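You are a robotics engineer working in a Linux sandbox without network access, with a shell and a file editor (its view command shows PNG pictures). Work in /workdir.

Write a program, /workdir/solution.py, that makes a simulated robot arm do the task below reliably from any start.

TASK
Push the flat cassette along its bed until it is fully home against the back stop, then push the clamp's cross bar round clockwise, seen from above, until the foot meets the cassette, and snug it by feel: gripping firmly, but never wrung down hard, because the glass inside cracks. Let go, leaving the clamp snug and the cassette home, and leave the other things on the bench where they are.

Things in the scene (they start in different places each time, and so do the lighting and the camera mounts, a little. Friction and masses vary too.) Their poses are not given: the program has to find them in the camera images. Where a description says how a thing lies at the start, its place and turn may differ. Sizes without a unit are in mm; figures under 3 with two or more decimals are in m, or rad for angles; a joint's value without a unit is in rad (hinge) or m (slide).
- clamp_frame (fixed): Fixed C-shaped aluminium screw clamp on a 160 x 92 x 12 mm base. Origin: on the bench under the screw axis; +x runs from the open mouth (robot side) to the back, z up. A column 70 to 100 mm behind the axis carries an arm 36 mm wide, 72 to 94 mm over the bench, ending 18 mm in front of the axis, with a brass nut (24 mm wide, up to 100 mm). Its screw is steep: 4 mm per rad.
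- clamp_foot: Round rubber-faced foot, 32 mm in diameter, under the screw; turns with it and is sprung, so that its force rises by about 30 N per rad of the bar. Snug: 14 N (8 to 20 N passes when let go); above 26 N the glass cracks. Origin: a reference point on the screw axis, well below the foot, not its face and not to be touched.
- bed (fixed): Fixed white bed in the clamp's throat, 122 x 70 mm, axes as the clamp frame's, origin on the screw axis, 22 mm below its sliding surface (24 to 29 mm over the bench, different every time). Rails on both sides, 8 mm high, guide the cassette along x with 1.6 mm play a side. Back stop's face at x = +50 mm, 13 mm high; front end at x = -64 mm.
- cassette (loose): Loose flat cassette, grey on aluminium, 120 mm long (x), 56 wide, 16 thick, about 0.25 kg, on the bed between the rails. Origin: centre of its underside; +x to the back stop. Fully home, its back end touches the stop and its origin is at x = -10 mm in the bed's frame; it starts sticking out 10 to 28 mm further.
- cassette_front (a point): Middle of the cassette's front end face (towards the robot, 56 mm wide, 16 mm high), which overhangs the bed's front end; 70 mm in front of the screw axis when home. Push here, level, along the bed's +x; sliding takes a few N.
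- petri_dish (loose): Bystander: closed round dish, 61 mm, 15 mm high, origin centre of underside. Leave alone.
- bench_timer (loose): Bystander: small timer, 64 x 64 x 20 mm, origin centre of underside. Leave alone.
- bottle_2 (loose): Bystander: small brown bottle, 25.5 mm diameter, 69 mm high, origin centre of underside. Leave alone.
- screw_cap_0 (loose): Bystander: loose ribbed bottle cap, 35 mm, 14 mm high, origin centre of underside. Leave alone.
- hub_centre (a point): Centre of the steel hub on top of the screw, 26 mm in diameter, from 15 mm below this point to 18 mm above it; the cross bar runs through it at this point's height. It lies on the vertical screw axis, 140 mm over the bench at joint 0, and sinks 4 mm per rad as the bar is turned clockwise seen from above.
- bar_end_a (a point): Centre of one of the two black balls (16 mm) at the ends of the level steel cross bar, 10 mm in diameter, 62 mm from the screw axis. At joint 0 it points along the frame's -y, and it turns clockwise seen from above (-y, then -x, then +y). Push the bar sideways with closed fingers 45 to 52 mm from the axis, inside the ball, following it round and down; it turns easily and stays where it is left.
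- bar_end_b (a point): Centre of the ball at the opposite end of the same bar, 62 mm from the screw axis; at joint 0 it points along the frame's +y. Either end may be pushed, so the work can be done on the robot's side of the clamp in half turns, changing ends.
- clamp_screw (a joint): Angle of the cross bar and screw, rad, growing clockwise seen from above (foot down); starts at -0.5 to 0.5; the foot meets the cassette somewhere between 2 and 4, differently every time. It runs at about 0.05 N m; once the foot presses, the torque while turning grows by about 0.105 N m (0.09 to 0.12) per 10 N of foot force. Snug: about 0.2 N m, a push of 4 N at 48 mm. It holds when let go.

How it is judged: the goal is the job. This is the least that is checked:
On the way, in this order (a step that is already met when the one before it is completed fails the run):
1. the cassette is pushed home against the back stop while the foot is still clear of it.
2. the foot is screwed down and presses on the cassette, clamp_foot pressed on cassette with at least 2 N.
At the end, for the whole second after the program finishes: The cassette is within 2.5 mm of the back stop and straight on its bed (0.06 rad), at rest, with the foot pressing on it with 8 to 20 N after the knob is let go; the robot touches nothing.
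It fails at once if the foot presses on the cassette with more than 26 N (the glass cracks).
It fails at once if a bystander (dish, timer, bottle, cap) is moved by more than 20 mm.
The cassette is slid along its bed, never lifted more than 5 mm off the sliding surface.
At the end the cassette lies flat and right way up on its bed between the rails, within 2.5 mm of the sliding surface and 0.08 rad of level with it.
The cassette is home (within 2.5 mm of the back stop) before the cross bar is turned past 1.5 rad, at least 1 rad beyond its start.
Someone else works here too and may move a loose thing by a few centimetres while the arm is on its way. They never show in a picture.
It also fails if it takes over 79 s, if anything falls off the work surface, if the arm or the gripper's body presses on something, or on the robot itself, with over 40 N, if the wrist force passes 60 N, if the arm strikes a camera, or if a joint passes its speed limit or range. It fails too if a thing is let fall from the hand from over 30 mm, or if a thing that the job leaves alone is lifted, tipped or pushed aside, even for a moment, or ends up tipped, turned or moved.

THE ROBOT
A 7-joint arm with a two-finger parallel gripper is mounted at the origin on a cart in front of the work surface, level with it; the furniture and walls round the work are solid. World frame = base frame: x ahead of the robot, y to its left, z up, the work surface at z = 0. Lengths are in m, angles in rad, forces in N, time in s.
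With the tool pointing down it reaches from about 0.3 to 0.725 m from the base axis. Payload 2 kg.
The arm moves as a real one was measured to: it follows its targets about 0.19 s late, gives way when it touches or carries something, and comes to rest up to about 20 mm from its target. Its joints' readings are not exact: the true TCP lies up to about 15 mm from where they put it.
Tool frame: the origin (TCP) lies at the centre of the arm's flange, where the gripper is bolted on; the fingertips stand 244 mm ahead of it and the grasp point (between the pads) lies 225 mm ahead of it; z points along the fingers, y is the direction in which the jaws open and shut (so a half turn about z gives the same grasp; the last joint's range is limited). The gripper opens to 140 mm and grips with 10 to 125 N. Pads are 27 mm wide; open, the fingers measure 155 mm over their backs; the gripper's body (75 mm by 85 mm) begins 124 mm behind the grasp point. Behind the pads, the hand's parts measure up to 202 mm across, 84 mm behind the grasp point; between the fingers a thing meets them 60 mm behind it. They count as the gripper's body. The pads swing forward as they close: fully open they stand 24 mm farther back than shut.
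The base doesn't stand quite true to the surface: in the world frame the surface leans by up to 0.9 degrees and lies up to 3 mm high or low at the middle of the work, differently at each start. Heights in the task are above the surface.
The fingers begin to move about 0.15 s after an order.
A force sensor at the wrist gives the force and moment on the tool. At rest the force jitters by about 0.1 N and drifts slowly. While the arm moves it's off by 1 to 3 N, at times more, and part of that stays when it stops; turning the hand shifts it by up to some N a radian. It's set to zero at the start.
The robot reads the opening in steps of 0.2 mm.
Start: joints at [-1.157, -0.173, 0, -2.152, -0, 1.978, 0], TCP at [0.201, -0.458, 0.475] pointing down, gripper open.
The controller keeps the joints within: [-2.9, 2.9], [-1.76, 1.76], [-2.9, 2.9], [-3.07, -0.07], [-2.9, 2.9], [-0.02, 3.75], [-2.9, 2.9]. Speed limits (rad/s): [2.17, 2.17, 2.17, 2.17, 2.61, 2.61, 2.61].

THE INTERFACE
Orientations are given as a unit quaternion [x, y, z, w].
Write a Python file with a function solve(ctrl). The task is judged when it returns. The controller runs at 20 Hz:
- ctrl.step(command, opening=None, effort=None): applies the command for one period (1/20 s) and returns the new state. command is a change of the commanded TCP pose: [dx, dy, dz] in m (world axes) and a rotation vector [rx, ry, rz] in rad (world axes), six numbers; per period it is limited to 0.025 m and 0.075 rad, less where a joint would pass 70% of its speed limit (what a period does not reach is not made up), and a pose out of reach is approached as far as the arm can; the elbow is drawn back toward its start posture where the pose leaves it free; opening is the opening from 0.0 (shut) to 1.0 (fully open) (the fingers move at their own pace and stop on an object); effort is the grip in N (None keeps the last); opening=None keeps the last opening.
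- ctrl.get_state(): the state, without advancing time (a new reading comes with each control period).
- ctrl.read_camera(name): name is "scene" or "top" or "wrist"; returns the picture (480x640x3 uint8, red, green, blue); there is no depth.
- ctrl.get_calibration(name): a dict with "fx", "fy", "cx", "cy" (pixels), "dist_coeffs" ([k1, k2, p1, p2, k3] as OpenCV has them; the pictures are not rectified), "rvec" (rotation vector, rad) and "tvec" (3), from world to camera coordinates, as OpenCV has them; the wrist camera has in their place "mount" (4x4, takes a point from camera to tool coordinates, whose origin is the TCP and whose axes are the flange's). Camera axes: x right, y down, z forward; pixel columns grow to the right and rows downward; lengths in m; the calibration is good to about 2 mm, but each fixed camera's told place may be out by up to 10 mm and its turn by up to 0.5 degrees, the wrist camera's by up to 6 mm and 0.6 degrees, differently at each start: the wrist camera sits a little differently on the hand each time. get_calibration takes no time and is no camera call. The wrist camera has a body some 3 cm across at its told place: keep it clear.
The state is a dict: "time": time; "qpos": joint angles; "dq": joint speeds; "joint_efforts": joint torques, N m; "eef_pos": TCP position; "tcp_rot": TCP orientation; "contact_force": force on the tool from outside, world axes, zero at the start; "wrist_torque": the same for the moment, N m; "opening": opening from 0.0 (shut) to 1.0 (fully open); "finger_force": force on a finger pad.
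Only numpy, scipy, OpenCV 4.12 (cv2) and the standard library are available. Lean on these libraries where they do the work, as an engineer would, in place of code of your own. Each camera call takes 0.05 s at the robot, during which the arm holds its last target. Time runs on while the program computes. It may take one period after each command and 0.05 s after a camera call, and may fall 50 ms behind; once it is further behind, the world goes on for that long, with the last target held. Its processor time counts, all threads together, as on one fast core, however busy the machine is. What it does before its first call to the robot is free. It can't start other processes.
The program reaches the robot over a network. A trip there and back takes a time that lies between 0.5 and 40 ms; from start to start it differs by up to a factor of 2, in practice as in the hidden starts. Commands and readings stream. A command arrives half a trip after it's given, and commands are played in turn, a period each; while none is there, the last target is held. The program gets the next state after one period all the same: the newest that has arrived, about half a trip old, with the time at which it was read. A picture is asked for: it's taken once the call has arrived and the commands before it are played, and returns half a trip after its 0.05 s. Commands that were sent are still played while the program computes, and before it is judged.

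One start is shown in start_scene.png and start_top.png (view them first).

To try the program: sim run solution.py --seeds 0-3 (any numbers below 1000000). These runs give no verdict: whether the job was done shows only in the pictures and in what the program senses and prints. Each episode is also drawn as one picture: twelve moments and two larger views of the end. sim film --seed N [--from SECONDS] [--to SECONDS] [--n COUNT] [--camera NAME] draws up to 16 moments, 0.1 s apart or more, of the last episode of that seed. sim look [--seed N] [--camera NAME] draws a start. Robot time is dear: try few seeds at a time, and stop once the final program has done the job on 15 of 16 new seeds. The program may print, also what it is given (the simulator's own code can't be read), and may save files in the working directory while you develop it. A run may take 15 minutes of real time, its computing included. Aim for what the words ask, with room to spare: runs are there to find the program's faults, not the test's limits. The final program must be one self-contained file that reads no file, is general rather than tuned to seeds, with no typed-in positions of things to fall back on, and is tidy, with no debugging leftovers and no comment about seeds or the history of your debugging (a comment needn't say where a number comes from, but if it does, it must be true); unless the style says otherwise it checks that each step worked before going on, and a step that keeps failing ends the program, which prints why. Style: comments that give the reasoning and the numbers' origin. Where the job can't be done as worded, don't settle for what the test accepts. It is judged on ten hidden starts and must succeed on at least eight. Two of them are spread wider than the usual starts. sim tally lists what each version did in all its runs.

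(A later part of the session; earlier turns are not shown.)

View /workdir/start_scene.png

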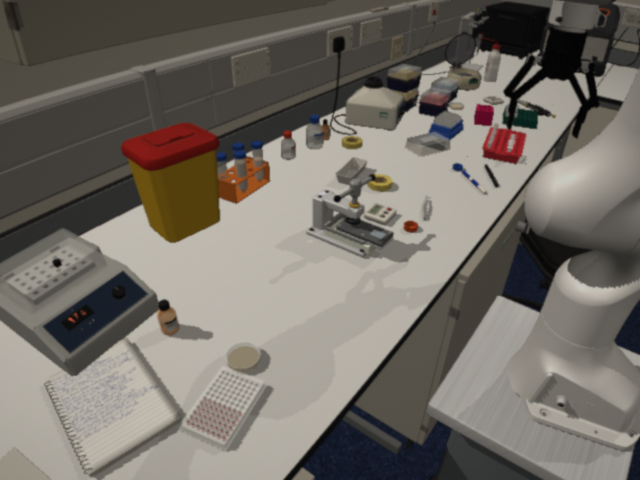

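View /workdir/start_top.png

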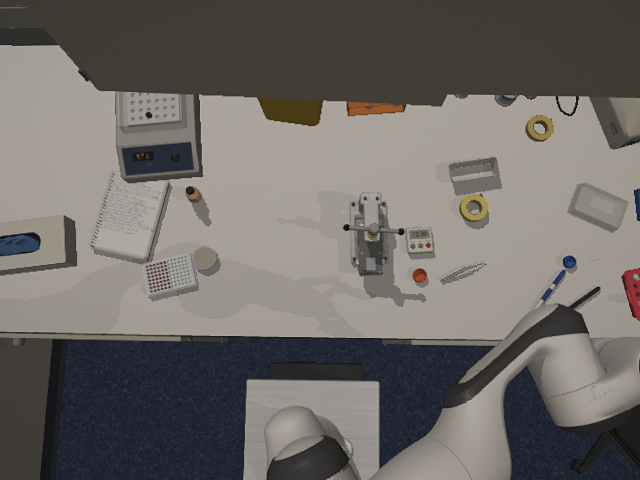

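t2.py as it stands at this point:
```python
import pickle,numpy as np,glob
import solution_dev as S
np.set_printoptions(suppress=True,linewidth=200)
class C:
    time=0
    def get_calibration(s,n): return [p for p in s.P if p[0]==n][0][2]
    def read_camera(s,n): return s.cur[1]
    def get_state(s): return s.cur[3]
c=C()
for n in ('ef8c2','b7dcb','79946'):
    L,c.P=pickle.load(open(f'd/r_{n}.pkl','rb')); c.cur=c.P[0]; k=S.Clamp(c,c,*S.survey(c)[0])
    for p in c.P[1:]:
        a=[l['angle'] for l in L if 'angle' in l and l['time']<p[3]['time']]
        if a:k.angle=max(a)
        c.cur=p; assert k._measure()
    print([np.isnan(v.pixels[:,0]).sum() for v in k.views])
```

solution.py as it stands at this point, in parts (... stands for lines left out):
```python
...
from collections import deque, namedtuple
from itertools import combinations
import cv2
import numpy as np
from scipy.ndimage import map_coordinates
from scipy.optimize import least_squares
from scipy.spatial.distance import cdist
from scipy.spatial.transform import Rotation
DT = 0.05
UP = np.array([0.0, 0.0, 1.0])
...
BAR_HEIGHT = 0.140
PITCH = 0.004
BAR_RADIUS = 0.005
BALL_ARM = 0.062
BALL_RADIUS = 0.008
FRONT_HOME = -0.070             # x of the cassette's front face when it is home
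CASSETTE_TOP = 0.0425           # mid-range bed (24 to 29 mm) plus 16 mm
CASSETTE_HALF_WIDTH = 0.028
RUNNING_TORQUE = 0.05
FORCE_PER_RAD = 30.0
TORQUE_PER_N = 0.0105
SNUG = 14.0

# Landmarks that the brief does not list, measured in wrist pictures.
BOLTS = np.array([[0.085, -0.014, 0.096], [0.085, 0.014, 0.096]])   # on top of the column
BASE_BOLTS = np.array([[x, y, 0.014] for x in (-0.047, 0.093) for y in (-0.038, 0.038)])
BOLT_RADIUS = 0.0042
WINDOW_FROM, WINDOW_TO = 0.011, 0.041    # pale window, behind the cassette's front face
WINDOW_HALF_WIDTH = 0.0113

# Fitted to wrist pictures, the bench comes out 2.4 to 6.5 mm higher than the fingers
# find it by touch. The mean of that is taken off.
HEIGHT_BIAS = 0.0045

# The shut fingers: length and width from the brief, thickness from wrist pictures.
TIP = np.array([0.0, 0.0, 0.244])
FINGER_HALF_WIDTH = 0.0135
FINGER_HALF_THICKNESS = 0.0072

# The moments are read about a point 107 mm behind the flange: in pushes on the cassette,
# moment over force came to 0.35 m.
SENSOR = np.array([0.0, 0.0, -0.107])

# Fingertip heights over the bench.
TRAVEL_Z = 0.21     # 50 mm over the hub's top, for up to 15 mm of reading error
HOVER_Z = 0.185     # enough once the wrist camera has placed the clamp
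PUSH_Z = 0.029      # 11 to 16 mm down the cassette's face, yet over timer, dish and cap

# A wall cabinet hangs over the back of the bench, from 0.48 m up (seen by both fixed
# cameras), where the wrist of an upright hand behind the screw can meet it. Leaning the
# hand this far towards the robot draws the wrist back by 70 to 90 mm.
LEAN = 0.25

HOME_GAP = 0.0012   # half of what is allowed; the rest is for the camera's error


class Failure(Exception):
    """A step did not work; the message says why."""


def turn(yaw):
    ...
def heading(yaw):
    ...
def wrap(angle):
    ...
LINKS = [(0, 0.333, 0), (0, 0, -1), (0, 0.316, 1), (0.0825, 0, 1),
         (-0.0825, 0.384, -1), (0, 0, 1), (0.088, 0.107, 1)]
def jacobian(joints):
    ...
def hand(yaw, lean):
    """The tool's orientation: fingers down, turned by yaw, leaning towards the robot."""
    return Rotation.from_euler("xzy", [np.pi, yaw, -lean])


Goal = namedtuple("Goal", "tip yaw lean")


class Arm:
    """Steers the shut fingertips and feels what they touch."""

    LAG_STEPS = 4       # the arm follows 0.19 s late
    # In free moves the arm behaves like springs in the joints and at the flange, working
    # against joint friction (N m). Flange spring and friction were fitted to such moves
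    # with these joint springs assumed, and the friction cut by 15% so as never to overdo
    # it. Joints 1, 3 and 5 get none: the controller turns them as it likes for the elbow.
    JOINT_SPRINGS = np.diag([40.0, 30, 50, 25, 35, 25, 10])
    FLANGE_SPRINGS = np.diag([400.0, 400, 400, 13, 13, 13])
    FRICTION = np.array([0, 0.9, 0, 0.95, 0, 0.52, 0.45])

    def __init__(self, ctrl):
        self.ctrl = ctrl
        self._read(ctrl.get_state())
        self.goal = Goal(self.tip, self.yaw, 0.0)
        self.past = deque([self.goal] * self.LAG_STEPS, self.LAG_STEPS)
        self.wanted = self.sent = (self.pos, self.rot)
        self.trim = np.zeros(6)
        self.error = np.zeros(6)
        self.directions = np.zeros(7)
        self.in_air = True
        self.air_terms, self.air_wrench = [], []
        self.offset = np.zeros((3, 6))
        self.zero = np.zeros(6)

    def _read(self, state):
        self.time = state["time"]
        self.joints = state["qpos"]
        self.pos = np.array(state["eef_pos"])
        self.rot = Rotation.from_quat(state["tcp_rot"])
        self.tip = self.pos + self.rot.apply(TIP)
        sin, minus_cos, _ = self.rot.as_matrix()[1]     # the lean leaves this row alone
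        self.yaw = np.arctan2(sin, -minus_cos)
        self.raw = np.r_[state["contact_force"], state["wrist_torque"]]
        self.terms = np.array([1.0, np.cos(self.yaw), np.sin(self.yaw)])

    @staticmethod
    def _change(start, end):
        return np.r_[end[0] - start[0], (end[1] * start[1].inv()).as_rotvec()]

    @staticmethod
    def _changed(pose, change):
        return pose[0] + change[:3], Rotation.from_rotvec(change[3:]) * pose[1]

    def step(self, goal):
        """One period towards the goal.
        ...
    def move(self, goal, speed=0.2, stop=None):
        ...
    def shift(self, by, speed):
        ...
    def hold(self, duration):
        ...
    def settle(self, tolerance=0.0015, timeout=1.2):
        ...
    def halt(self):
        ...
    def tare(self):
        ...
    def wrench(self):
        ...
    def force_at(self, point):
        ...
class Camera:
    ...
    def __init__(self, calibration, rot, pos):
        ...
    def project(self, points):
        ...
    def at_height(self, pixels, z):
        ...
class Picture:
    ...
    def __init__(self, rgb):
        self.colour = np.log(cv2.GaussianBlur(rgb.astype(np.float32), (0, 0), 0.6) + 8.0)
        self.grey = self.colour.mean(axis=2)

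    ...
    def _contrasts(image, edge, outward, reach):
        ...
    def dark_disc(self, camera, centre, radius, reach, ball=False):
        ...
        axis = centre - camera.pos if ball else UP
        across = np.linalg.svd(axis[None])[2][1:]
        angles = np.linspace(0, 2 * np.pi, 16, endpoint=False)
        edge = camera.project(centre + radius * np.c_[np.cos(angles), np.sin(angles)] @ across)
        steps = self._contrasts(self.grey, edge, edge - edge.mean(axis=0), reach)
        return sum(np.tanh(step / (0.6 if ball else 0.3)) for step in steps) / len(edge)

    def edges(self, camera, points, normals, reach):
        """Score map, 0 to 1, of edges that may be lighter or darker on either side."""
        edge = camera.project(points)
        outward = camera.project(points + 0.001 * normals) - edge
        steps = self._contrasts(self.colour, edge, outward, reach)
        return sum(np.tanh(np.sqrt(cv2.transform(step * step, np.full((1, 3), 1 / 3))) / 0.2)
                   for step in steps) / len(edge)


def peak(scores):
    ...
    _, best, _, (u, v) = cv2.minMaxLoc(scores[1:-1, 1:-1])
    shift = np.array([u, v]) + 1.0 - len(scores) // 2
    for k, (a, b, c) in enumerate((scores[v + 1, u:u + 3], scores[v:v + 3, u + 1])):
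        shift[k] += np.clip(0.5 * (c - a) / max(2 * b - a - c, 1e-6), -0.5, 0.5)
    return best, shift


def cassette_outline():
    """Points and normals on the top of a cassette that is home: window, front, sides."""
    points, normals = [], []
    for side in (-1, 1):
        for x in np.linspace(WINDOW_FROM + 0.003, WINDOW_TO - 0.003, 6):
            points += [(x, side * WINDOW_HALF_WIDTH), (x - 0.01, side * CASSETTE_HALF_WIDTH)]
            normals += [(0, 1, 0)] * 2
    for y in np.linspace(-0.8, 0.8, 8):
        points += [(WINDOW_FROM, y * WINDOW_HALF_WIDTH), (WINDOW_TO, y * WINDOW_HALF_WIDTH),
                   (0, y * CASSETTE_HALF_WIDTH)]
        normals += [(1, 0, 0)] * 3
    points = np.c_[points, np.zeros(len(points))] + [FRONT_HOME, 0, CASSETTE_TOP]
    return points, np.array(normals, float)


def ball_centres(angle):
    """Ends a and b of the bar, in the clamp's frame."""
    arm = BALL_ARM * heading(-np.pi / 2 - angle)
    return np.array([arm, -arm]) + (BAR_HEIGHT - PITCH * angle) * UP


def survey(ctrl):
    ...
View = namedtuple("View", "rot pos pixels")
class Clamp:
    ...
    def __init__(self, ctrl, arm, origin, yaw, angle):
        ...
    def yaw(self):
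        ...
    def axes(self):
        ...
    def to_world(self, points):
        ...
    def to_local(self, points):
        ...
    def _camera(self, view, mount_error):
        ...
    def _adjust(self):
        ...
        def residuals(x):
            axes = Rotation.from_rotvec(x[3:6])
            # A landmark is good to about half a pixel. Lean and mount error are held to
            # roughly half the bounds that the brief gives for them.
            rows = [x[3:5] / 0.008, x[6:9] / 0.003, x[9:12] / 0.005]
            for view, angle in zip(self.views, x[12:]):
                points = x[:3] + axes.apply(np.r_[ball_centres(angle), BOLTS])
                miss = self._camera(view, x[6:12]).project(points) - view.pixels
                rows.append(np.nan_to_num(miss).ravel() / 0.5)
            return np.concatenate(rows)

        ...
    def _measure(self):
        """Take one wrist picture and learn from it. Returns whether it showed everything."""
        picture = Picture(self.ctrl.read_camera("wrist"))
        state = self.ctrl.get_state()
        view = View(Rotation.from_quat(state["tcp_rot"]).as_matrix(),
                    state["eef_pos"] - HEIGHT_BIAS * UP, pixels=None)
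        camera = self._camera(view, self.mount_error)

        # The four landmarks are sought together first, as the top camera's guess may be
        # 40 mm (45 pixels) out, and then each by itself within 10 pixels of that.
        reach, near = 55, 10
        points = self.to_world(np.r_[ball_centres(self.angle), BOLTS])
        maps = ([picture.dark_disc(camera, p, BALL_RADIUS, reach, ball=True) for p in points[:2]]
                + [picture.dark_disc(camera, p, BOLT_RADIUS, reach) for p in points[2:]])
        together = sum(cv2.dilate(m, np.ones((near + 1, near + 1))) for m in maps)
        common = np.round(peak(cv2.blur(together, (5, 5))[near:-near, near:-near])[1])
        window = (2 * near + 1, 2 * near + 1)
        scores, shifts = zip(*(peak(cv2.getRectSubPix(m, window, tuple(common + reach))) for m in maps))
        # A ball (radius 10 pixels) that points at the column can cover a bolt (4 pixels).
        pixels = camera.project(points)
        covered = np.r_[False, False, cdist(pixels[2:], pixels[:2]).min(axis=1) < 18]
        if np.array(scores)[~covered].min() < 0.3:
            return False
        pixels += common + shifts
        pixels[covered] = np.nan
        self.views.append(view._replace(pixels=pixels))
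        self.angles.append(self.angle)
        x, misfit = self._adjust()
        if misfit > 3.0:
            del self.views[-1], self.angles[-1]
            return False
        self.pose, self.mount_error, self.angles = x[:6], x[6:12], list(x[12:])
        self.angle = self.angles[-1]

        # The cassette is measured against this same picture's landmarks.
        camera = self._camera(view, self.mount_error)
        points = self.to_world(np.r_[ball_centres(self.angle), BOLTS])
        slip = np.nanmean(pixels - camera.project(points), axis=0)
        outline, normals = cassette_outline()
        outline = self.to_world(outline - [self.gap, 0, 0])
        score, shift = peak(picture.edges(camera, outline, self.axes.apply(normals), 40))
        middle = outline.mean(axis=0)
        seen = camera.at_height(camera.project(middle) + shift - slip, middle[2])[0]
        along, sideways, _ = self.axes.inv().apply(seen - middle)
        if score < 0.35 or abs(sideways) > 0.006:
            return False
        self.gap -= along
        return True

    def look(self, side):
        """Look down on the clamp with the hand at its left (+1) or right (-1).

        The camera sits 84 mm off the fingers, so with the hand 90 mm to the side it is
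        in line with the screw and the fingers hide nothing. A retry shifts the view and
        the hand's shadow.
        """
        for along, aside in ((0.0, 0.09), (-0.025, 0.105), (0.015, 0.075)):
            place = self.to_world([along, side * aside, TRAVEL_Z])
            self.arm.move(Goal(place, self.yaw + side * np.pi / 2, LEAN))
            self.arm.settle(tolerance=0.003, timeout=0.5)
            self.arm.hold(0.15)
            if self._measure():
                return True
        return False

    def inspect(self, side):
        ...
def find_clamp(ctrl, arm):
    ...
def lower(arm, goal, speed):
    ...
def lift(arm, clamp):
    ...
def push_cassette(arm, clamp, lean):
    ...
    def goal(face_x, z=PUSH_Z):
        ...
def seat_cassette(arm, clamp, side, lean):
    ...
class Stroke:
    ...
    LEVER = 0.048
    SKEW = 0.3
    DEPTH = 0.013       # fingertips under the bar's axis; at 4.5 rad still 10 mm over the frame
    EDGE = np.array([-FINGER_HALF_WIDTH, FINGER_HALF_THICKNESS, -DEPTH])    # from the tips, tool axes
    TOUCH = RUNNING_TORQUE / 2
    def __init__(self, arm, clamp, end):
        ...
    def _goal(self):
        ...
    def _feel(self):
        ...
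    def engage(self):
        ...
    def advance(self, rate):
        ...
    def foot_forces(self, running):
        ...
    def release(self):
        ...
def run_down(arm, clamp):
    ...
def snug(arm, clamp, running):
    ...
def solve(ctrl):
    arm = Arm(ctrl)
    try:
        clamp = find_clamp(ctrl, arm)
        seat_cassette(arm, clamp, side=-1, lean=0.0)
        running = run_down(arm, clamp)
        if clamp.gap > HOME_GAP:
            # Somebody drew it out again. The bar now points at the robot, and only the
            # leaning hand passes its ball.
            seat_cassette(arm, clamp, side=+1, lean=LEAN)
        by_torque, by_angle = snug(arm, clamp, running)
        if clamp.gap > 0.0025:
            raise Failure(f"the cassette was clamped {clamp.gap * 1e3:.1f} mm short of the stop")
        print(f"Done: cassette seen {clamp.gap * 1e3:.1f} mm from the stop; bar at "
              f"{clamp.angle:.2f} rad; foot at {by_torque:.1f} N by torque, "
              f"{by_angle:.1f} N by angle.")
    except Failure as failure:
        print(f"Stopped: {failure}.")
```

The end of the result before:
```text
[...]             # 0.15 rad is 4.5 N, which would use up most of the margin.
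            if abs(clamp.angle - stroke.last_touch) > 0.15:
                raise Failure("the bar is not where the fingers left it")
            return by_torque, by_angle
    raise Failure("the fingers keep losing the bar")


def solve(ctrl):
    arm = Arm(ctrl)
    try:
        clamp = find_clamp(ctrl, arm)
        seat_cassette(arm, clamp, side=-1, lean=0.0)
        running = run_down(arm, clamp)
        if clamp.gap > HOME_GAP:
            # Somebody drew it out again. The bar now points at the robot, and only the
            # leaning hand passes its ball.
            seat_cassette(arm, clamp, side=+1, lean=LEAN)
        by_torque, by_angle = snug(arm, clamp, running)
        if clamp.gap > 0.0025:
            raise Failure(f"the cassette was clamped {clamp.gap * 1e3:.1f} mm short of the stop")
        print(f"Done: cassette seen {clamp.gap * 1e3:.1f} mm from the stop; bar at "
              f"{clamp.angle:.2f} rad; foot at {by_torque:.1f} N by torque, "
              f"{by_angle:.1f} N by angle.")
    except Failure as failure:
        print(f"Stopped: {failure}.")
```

```bash
cd /workdir; cat > fix.py <<'E'
s=open('solution_dev.py').read()
def sub(a,b,new):
    global s
    i=s.index(a); j=s.index(b,i) if b else len(s); s=s[:i]+new+s[j:]
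def rep(a,b):
    global s
    assert s.count(a)==1,a; s=s.replace(a,b)
sub('        self.colour = np.log','    @staticmethod','''        levels = np.log(cv2.GaussianBlur(rgb.astype(np.float32), (0, 0), 0.6) + 8.0)
        self.grey = levels.mean(axis=2)
        self.cyan = levels[..., 1:].mean(axis=2)    # the cassette's window is pale blue-green

''')
sub('    def edges(','def peak(','''    def cassette(self, camera, place, reach):
        """Score map, up to 1, of the cassette; place() takes its top's (x, y) to the world.

        The window is lighter than the lid all round. The lid's rim is lighter or darker
        than the bench, depending on the shadows, so any contrast counts there.
        """
        def steps(image, outline):
            points, normals = np.array(outline).swapaxes(0, 1)
            edge = camera.project(place(points))
            return self._contrasts(image, edge, camera.project(place(points + 0.001 * normals)) - edge, reach)

        window, rim = [], []
        for u in np.linspace(-0.8, 0.8, 7):
            for side in (-1, 1):
                window += [((WINDOW_X + u * WINDOW_HALF_LENGTH, side * WINDOW_HALF_WIDTH), (0, side)),
                           ((WINDOW_X + side * WINDOW_HALF_LENGTH, u * WINDOW_HALF_WIDTH), (side, 0))]
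            rim.append(((0, u * CASSETTE_HALF_WIDTH), (-1, 0)))
        return (0.75 * np.mean([np.tanh(-step / 0.05) for step in steps(self.cyan, window)], axis=0)
                + 0.25 * np.mean([np.tanh(abs(step) / 0.2) for step in steps(self.grey, rim)], axis=0))


''')
sub('def cassette_outline','def ball_centres','')
rep('''WINDOW_FROM, WINDOW_TO = 0.011, 0.041    # pale window, behind the cassette's front face
''','''WINDOW_X = 0.026                # middle of the cassette's window, behind its front face
WINDOW_HALF_LENGTH = 0.015
''')
sub('        # The cassette is measured against','    def look(','''        camera = self._camera(view, self.mount_error)
        points = self.to_world(np.r_[ball_centres(self.angle), BOLTS])
        return self._find_cassette(picture, camera, np.nanmean(pixels - camera.project(points), axis=0))

    def _find_cassette(self, picture, camera, slip):
        """Measure the gap; slip is how far this picture's landmarks lie off the fit."""
        # Only the bed is searched: up to 4 mm off its middle, from 4 mm past the stop to
        # 60 mm out, where the cassette would topple.
        gap, reach = 0.028, 36

        def place(points):
            points = np.atleast_2d(points)
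            return self.to_world(np.c_[points + [FRONT_HOME - gap, 0], np.full(len(points), CASSETTE_TOP)])

        def gaps_and_offsets(shifts):
            window = place([WINDOW_X, 0])
            seen = camera.at_height(camera.project(window) + shifts - slip, window[0, 2])
            along, sideways, _ = self.axes.inv().apply(seen - window).T
            return gap - along, sideways

        scores = picture.cassette(camera, place, reach)
        gaps, offsets = gaps_and_offsets(np.indices(scores.shape)[::-1].reshape(2, -1).T - reach)
        possible = (gaps > -0.004) & (gaps < 0.06) & (abs(offsets) < 0.004)
        score, shift = peak(scores * possible.reshape(scores.shape))
        found = gaps_and_offsets(shift)[0][0]
        print(f'  cas {score:.2f} rival {scores.ravel()[possible & (abs(gaps - found) > 0.004)].max():.2f} gap {found * 1e3:.1f} side {gaps_and_offsets(shift)[1][0] * 1e3:.1f}')  #DEV
        if score < 0.4:
            return False
        self.gap = found
        return True

''')
open('solution_dev2.py','w').write(s)
E
python3 fix.py; sed -i "s/solution_dev as/solution_dev2 as/; s/for n in (.*):/for n in [f[4:9] for f in sorted(glob.glob('d\/r_*'))]:/; s/assert k._measure()/k._measure()/; s/    print(\[np.isnan.*/    print('LOG',n)/" t2.py; python3 t2.py | grep -e cas -e LOG -e Err| tr -d '\n' | sed 's/LOG \(.....\)/ \1\n/g; s/rival //g; s/side //g'
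```

```text
  cas 0.99 0.45 gap 26.1 -0.3  cas 0.98 0.41 gap 25.6 1.6  cas 0.99 0.43 gap -1.3 -0.8  cas 0.79 0.36 gap -1.2 1.4  cas 0.99 0.42 gap -1.1 -1.0 25089
  cas 0.99 0.44 gap 24.8 -0.7  cas 0.98 0.39 gap 24.4 0.6  cas 0.99 0.45 gap -0.5 -0.3  cas 0.67 0.28 gap -0.1 2.2  cas 0.99 0.46 gap -0.6 -0.0 4cfc4
  cas 0.99 0.47 gap 24.4 -1.1  cas 0.99 0.42 gap 24.1 0.0  cas 0.99 0.46 gap -1.6 -1.8  cas 0.63 0.26 gap -2.0 -2.9  cas 0.99 0.46 gap -1.6 -2.1 659ae
  cas 0.99 0.43 gap 18.0 -0.5  cas 0.99 0.68 gap 17.2 1.5  cas 0.99 0.40 gap -1.3 -0.9  cas 0.87 0.50 gap -1.0 1.9  cas 0.99 0.36 gap -1.1 -0.4 73f13
  cas 0.99 0.40 gap 25.5 0.5  cas 0.99 0.39 gap 25.8 0.4  cas 0.99 0.40 gap -1.6 0.1  cas 0.71 0.29 gap -1.6 -1.4  cas 0.99 0.42 gap -1.7 0.3 77d09
  cas 0.99 0.46 gap 11.8 0.8  cas 0.97 0.49 gap 11.6 2.1  cas 0.97 0.40 gap -0.9 0.2  cas 0.76 0.42 gap -1.2 2.1  cas 0.97 0.44 gap -0.9 -0.5 79946
  cas 0.93 0.39 gap 24.2 -0.6  cas 0.90 0.38 gap 23.7 0.2  cas 0.74 0.40 gap -1.8 -0.2  cas 0.61 0.43 gap -1.6 0.3  cas 0.76 0.36 gap -1.9 -0.2 b7dcb
  cas 0.96 0.56 gap 26.7 0.5  cas 0.97 0.46 gap 27.5 0.7  cas 0.98 0.53 gap -1.0 -0.9  cas 0.64 0.35 gap -0.4 1.3  cas 0.98 0.55 gap -0.8 -1.0 bcb57
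  cas 0.98 0.54 gap 13.9 -2.1  cas 0.97 0.46 gap 13.7 -2.3  cas 0.83 0.43 gap 13.7 -0.4  cas 0.71 0.32 gap -0.4 0.6  cas 0.99 0.37 gap -1.2 -1.1  cas 0.98 0.37 gap -1.3 -0.8 d9092
  cas 0.94 0.55 gap 21.3 -1.4  cas 0.98 0.39 gap 21.4 -0.2  cas 0.95 0.64 gap -1.1 -0.7  cas 0.67 0.38 gap -0.7 1.2  cas 0.95 0.61 gap -1.0 -0.6 e2831
  cas 0.99 0.44 gap 20.5 -0.6  cas 0.99 0.43 gap 20.3 -0.6  cas 0.99 0.34 gap -1.5 -1.9  cas 0.93 0.48 gap -0.3 -0.2  cas 0.99 0.41 gap -1.5 -0.9 ef8c2
  cas 0.99 0.42 gap 17.9 -0.4  cas 1.00 0.47 gap 17.1 1.8  cas 0.99 0.47 gap -1.3 0.2  cas 0.80 0.45 gap -1.6 2.9  cas 1.00 0.46 gap -1.7 0.2 f9130
```

```bash
cd /workdir; python3 - <<'E'
s=open('solution_dev2.py').read()
def rep(a,b):
    global s
    assert s.count(a)==1,a; s=s.replace(a,b)
rep("WINDOW_X = 0.026 ","WINDOW_X = 0.027 ")
rep("HOME_GAP = 0.0012   # half of what is allowed; the rest is for the camera's error","ALLOWED_GAP = 0.0025    # between cassette and stop, from the brief\nHOME_GAP = 0.0015       # what a push must reach; the rest is for the camera's error")
rep("if clamp.gap > HOME_GAP:","if clamp.gap > ALLOWED_GAP:")
rep("if clamp.gap > 0.0025:","if clamp.gap > ALLOWED_GAP:")
rep("up to 4 mm off its middle","up to 5 mm off its middle")
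rep("(abs(offsets) < 0.004)","(abs(offsets) < 0.005)")
rep("        if score < 0.4:\n","        if score < 0.4:     # sample pictures gave over 0.6, even with the bar in the way\n")
rep("Lean and mount error are held to\n            # roughly half the bounds","The bench's slope and the mount's\n            # error are held to roughly half the bounds")
rep("roughly half the bounds that the brief gives for them.","roughly half the bounds that the brief gives.")
rep("# The moments are read about a point 107 mm behind the flange: in pushes on the cassette,\n# moment over force came to 0.35 m.","# The moments are read about a point behind the flange: in a push on the cassette, moment\n# over force came to 0.35 m, which puts it at the last link's origin, 107 mm back.")
rep("# The four landmarks are sought together first, as the top camera's guess may be\n        # 40 mm (45 pixels) out,","# The four landmarks are sought together first, as the top camera's guess may be\n        # 35 mm (45 pixels) out,")
rep("""            return self._contrasts(image, edge, camera.project(place(points + 0.001 * normals)) - edge, reach)""","""            outward = camera.project(place(points + 0.001 * normals)) - edge
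            return self._contrasts(image, edge, outward, reach)""")
rep("""        return self._find_cassette(picture, camera, np.nanmean(pixels - camera.project(points), axis=0))""","""        slip = np.nanmean(pixels - camera.project(points), axis=0)
        return self._find_cassette(picture, camera, slip)""")
rep("""            points = np.atleast_2d(points)
            return self.to_world(np.c_[points + [FRONT_HOME - gap, 0], np.full(len(points), CASSETTE_TOP)])""","""            points = np.atleast_2d(points) + [FRONT_HOME - gap, 0]
            return self.to_world(np.c_[points, np.full(len(points), CASSETTE_TOP)])""")
open('solution_dev2.py','w').write(s)
open('solution.py','w').write(''.join(l for l in s.splitlines(True) if '#DEV' not in l))
E
grep -n -e DEV -e print solution.py; awk 'length>104' solution.py; sim run solution.py --seeds 100-107 | grep -v -e drawn -e printed
```

```text
730:        print(f"Done: cassette seen {clamp.gap * 1e3:.1f} mm from the stop; bar at "
734:        print(f"Stopped: {failure}.")
seed 100: ran (51.74 s)
  peaks (forces smoothed over 0.04 s; joint_speed as a share of its limit): {'wrist_N': 10.2, 'joint_speed': 0.48}
    Done: cassette seen -0.6 mm from the stop; bar at 2.98 rad; foot at 13.0 N by torque, 14.0 N by angle.
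seed 101: ran (52.1 s)
  peaks (forces smoothed over 0.04 s; joint_speed as a share of its limit): {'wrist_N': 10.87, 'joint_speed': 0.46}
    Done: cassette seen -1.3 mm from the stop; bar at 2.84 rad; foot at 13.4 N by torque, 13.2 N by angle.
seed 102: ran (54.1 s)
  peaks (forces smoothed over 0.04 s; joint_speed as a share of its limit): {'wrist_N': 10.68, 'joint_speed': 0.48}
    Done: cassette seen -1.1 mm from the stop; bar at 2.84 rad; foot at 12.9 N by torque, 13.7 N by angle.
seed 103: ran (52.73 s)
  peaks (forces smoothed over 0.04 s; joint_speed as a share of its limit): {'wrist_N': 10.9, 'joint_speed': 0.46}
    Done: cassette seen -0.5 mm from the stop; bar at 3.64 rad; foot at 12.8 N by torque, 14.1 N by angle.
seed 104: ran (55.82 s)
  peaks (forces smoothed over 0.04 s; joint_speed as a share of its limit): {'wrist_N': 10.28, 'joint_speed': 0.47}
    Done: cassette seen 0.9 mm from the stop; bar at 3.03 rad; foot at 13.1 N by torque, 13.9 N by angle.
seed 105: ran (54.25 s)
  peaks (forces smoothed over 0.04 s; joint_speed as a share of its limit): {'wrist_N': 10.14, 'joint_speed': 0.48}
    Done: cassette seen -0.2 mm from the stop; bar at 2.87 rad; foot at 13.0 N by torque, 13.9 N by angle.
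seed 106: ran (53.52 s)
  peaks (forces smoothed over 0.04 s; joint_speed as a share of its limit): {'wrist_N': 10.31, 'joint_speed': 0.47}
    Done: cassette seen -1.1 mm from the stop; bar at 2.85 rad; foot at 12.9 N by torque, 13.8 N by angle.
seed 107: ran (53.54 s)
  peaks (forces smoothed over 0.04 s; joint_speed as a share of its limit): {'wrist_N': 10.55, 'joint_speed': 0.46}
    Done: cassette seen -1.3 mm from the stop; bar at 3.45 rad; foot at 12.5 N by torque, 14.2 N by angle.
8 run
```

```bash
cd /workdir; sim run solution.py --seeds 108-115 | grep -v -e printed; sim tally | tail -4; sed -n '300,420p' solution.py
```

```text
seed 108: ran (53.92 s)
  peaks (forces smoothed over 0.04 s; joint_speed as a share of its limit): {'wrist_N': 11.02, 'joint_speed': 0.46}
    Done: cassette seen -0.9 mm from the stop; bar at 3.37 rad; foot at 12.7 N by torque, 14.1 N by angle.
seed 109: ran (53.67 s)
  peaks (forces smoothed over 0.04 s; joint_speed as a share of its limit): {'wrist_N': 10.61, 'joint_speed': 0.46}
    Done: cassette seen -0.9 mm from the stop; bar at 3.77 rad; foot at 13.1 N by torque, 13.8 N by angle.
seed 110: ran (53.13 s)
  peaks (forces smoothed over 0.04 s; joint_speed as a share of its limit): {'wrist_N': 10.7, 'joint_speed': 0.45}
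    Done: cassette seen -0.7 mm from the stop; bar at 3.86 rad; foot at 13.0 N by torque, 13.9 N by angle.
seed 111: ran (52.35 s)
  peaks (forces smoothed over 0.04 s; joint_speed as a share of its limit): {'wrist_N': 10.56, 'joint_speed': 0.47}
    Done: cassette seen -0.9 mm from the stop; bar at 2.97 rad; foot at 12.9 N by torque, 14.0 N by angle.
seed 112: ran (55.45 s)
  peaks (forces smoothed over 0.04 s; joint_speed as a share of its limit): {'wrist_N': 10.43, 'joint_speed': 0.48}
    Done: cassette seen -1.1 mm from the stop; bar at 2.92 rad; foot at 13.2 N by torque, 13.9 N by angle.
seed 113: ran (53.7 s)
  peaks (forces smoothed over 0.04 s; joint_speed as a share of its limit): {'wrist_N': 10.55, 'joint_speed': 0.46}
    Done: cassette seen -1.0 mm from the stop; bar at 3.33 rad; foot at 12.8 N by torque, 14.2 N by angle.
seed 114: ran (53.92 s)
  peaks (forces smoothed over 0.04 s; joint_speed as a share of its limit): {'wrist_N': 10.42, 'joint_speed': 0.47}
    Done: cassette seen -0.4 mm from the stop; bar at 3.44 rad; foot at 12.5 N by torque, 14.4 N by angle.
seed 115: ran (54.31 s)
  peaks (forces smoothed over 0.04 s; joint_speed as a share of its limit): {'wrist_N': 11.12, 'joint_speed': 0.47}
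    Done: cassette seen -0.1 mm from the stop; bar at 3.20 rad; foot at 12.5 N by torque, 14.5 N by angle.
seed 108 drawn, picture: /workdir/pics/film_73_108.png
seed 109 drawn, picture: /workdir/pics/film_73_109.png
seed 110 drawn, picture: /workdir/pics/film_73_110.png
seed 111 drawn, picture: /workdir/pics/film_73_111.png
seed 112 drawn, picture: /workdir/pics/film_73_112.png
seed 113 drawn, picture: /workdir/pics/film_73_113.png
seed 114 drawn, picture: /workdir/pics/film_73_114.png
seed 115 drawn, picture: /workdir/pics/film_73_115.png
8 run
version 7, dev2.py: 4 runs, on seeds 12-15; peak wrist force 6 N, highest fall 0 mm, largest shift of a thing to be left alone 0 mm
version 8, dev2.py: 1 runs, on seeds 25; peak wrist force 11 N, highest fall 0 mm, largest shift of a thing to be left alone 0 mm
version 9, dev.py: 6 runs, on seeds 2-7; peak wrist force 10 N, highest fall 0 mm, largest shift of a thing to be left alone 0 mm
version 10, solution.py as it stands: 16 runs, on seeds 100-115; peak wrist force 11 N, highest fall 0 mm, largest shift of a thing to be left alone 0 mm
        across = np.linalg.svd(axis[None])[2][1:]
        angles = np.linspace(0, 2 * np.pi, 16, endpoint=False)
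        edge = camera.project(centre + radius * np.c_[np.cos(angles), np.sin(angles)] @ across)
        steps = self._contrasts(self.grey, edge, edge - edge.mean(axis=0), reach)
        return sum(np.tanh(step / (0.6 if ball else 0.3)) for step in steps) / len(edge)

    def cassette(self, camera, place, reach):
        """Score map, up to 1, of the cassette; place() takes its top's (x, y) to the world.

        The window is lighter than the lid all round. The lid's rim is lighter or darker
        than the bench, depending on the shadows, so any contrast counts there.
        """
        def steps(image, outline):
            points, normals = np.array(outline).swapaxes(0, 1)
            edge = camera.project(place(points))
            outward = camera.project(place(points + 0.001 * normals)) - edge
            return self._contrasts(image, edge, outward, reach)

        window, rim = [], []
        for u in np.linspace(-0.8, 0.8, 7):
            for side in (-1, 1):
                window += [((WINDOW_X + u * WINDOW_HALF_LENGTH, side * WINDOW_HALF_WIDTH), (0, side)),
                           ((WINDOW_X + side * WINDOW_HALF_LENGTH, u * WINDOW_HALF_WIDTH), (side, 0))]
            rim.append(((0, u * CASSETTE_HALF_WIDTH), (-1, 0)))
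        return (0.75 * np.mean([np.tanh(-step / 0.05) for step in steps(self.cyan, window)], axis=0)
                + 0.25 * np.mean([np.tanh(abs(step) / 0.2) for step in steps(self.grey, rim)], axis=0))


def peak(scores):
    """A score map's best value and its sub-pixel shift from the map's middle."""
    _, best, _, (u, v) = cv2.minMaxLoc(scores[1:-1, 1:-1])
    shift = np.array([u, v]) + 1.0 - len(scores) // 2
    for k, (a, b, c) in enumerate((scores[v + 1, u:u + 3], scores[v:v + 3, u + 1])):
        shift[k] += np.clip(0.5 * (c - a) / max(2 * b - a - c, 1e-6), -0.5, 0.5)
    return best, shift


def ball_centres(angle):
    """Ends a and b of the bar, in the clamp's frame."""
    arm = BALL_ARM * heading(-np.pi / 2 - angle)
    return np.array([arm, -arm]) + (BAR_HEIGHT - PITCH * angle) * UP


def survey(ctrl):
    """Places where the top camera may see the clamp, best first: (origin, yaw, bar angle).

    The clamp is two black balls a bar's length apart with its six dark bolts round them.
    """
    calibration = ctrl.get_calibration("top")
    rot = Rotation.from_rotvec(calibration["rvec"]).as_matrix().T
    camera = Camera(calibration, rot, -rot @ calibration["tvec"])
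    picture = Picture(ctrl.read_camera("top"))
    # Seen from so far above, a ball or a bolt looks much the same all over the picture.
    middle, reach = np.array([320.0, 240.0]), 320
    ball_map = picture.dark_disc(camera, camera.at_height(middle, BAR_HEIGHT)[0],
                                 BALL_RADIUS, reach, ball=True)
    bolt_map = picture.dark_disc(camera, camera.at_height(middle, BOLTS[0, 2])[0],
                                 BOLT_RADIUS, reach)
    bolt_map = cv2.dilate(bolt_map, np.ones((3, 3)))
    rows, columns = np.nonzero((ball_map == cv2.dilate(ball_map, np.ones((7, 7))))
                               & (ball_map > 0.45))
    spots = camera.at_height(np.c_[columns, rows] - reach + middle, BAR_HEIGHT)
    balls = [(spot, score) for spot, score in zip(spots, ball_map[rows, columns])
             if spot[0] > 0.25 and np.hypot(*spot[:2]) < 0.8]
    angles = np.linspace(-1.0, 1.0, 67)     # twice the bar's range at the start
    found = []
    for (a, score_a), (b, score_b) in combinations(sorted(balls, key=lambda s: s[0][1]), 2):
        if abs(np.linalg.norm(b - a) - 2 * BALL_ARM) > 0.008:
            continue
        origin = (a + b) / 2 - BAR_HEIGHT * UP
        yaws = np.arctan2(b[1] - a[1], b[0] - a[0]) - np.pi / 2 + angles
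        fits = 0.0
        for bolt, weight in zip(np.r_[BOLTS, BASE_BOLTS], [0.25] * 2 + [0.125] * 4):
            pixels = camera.project(origin + turn(yaws[:, None]).apply(bolt)) - middle + reach
            fits = fits + weight * map_coordinates(bolt_map, pixels.T[::-1], order=1)
        k = np.argmax(fits)
        found.append((min(score_a, score_b) + fits[k], origin, yaws[k], angles[k]))
    found.sort(key=lambda f: -f[0])
    # In sample pictures the clamp scored over 1.6 out of 2, and clutter up to 1.2.
    return [f[1:] for f in found if f[0] > 1.25]


View = namedtuple("View", "rot pos pixels")


class Clamp:
    """The clamp's pose in the arm's coordinates, refined by every wrist picture."""

    def __init__(self, ctrl, arm, origin, yaw, angle):
        self.ctrl, self.arm = ctrl, arm
        self.calibration = ctrl.get_calibration("wrist")
        self.pose = np.r_[origin, 0.0, 0.0, yaw]     # origin and rotation vector
        self.mount_error = np.zeros(6)
        self.angle = angle      # of the cross bar
        self.gap = 0.019        # between cassette and back stop; starts at 10 to 28 mm
        self.views, self.angles = [], []

    @property
    def yaw(self):
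        return self.pose[5]

    @property
    def axes(self):
        return Rotation.from_rotvec(self.pose[3:])

    def to_world(self, points):
        return self.pose[:3] + self.axes.apply(points)

    def to_local(self, points):
        return self.axes.inv().apply(points - self.pose[:3])

    def _camera(self, view, mount_error):
        mount = np.array(self.calibration["mount"])
        rot = view.rot @ mount[:3, :3] @ Rotation.from_rotvec(mount_error[3:]).as_matrix()
        return Camera(self.calibration, rot, view.pos + view.rot @ (mount[:3, 3] + mount_error[:3]))

    def _adjust(self):
        """Fit clamp pose, camera mount and each view's bar angle to all views' landmarks."""
        def residuals(x):
            axes = Rotation.from_rotvec(x[3:6])
            # A landmark is good to about half a pixel. The bench's slope and the mount's
```

```bash
cd /workdir; cp pics/film_*_104.png last.png; sim tally | head -6
```

View /workdir/last.png

```text
version 1, probe0.py: 8 runs, on seeds 0-7; peak wrist force 0 N, highest fall 0 mm, largest shift of a thing to be left alone 0 mm
version 2, probe1.py: 2 runs, on seeds 0-1; peak wrist force 1 N, highest fall 0 mm, largest shift of a thing to be left alone 0 mm
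version 3, dev.py: 2 runs, on seeds 0-1; peak wrist force 10 N, highest fall 0 mm, largest shift of a thing to be left alone 0 mm
version 4, probe2.py: 30 runs, on seeds 2-31; peak wrist force 0 N, highest fall 0 mm, largest shift of a thing to be left alone 0 mm
version 5, dev.py: 2 runs, on seeds 0-1; peak wrist force 6 N, highest fall 0 mm, largest shift of a thing to be left alone 0 mm
version 6, dev.py: 2 runs, on seeds 12-13; peak wrist force 10 N, highest fall 0 mm, largest shift of a thing to be left alone 0 mm
```

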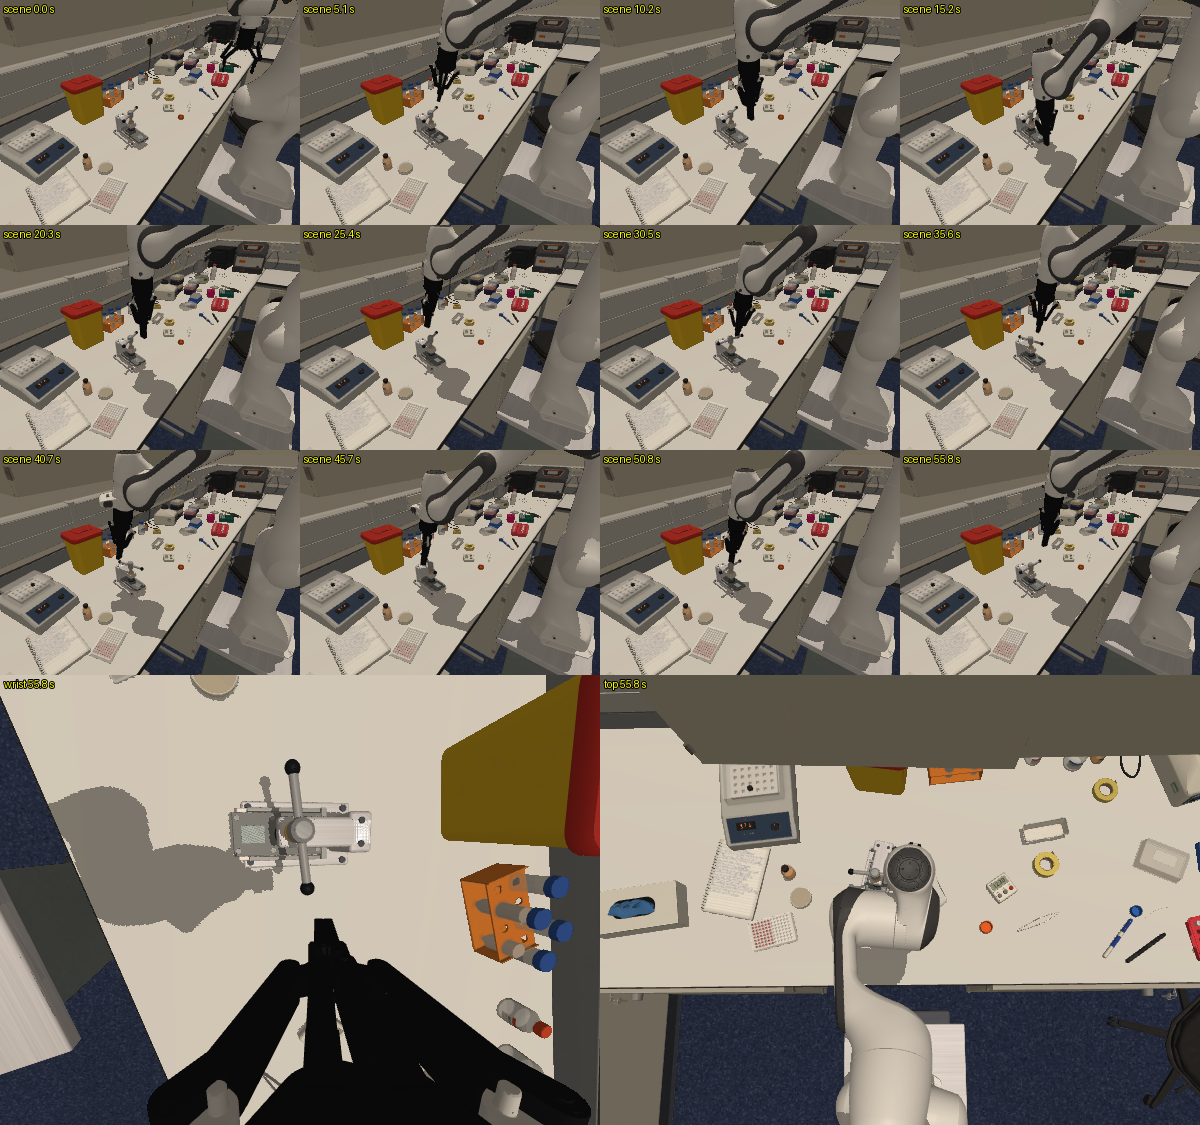

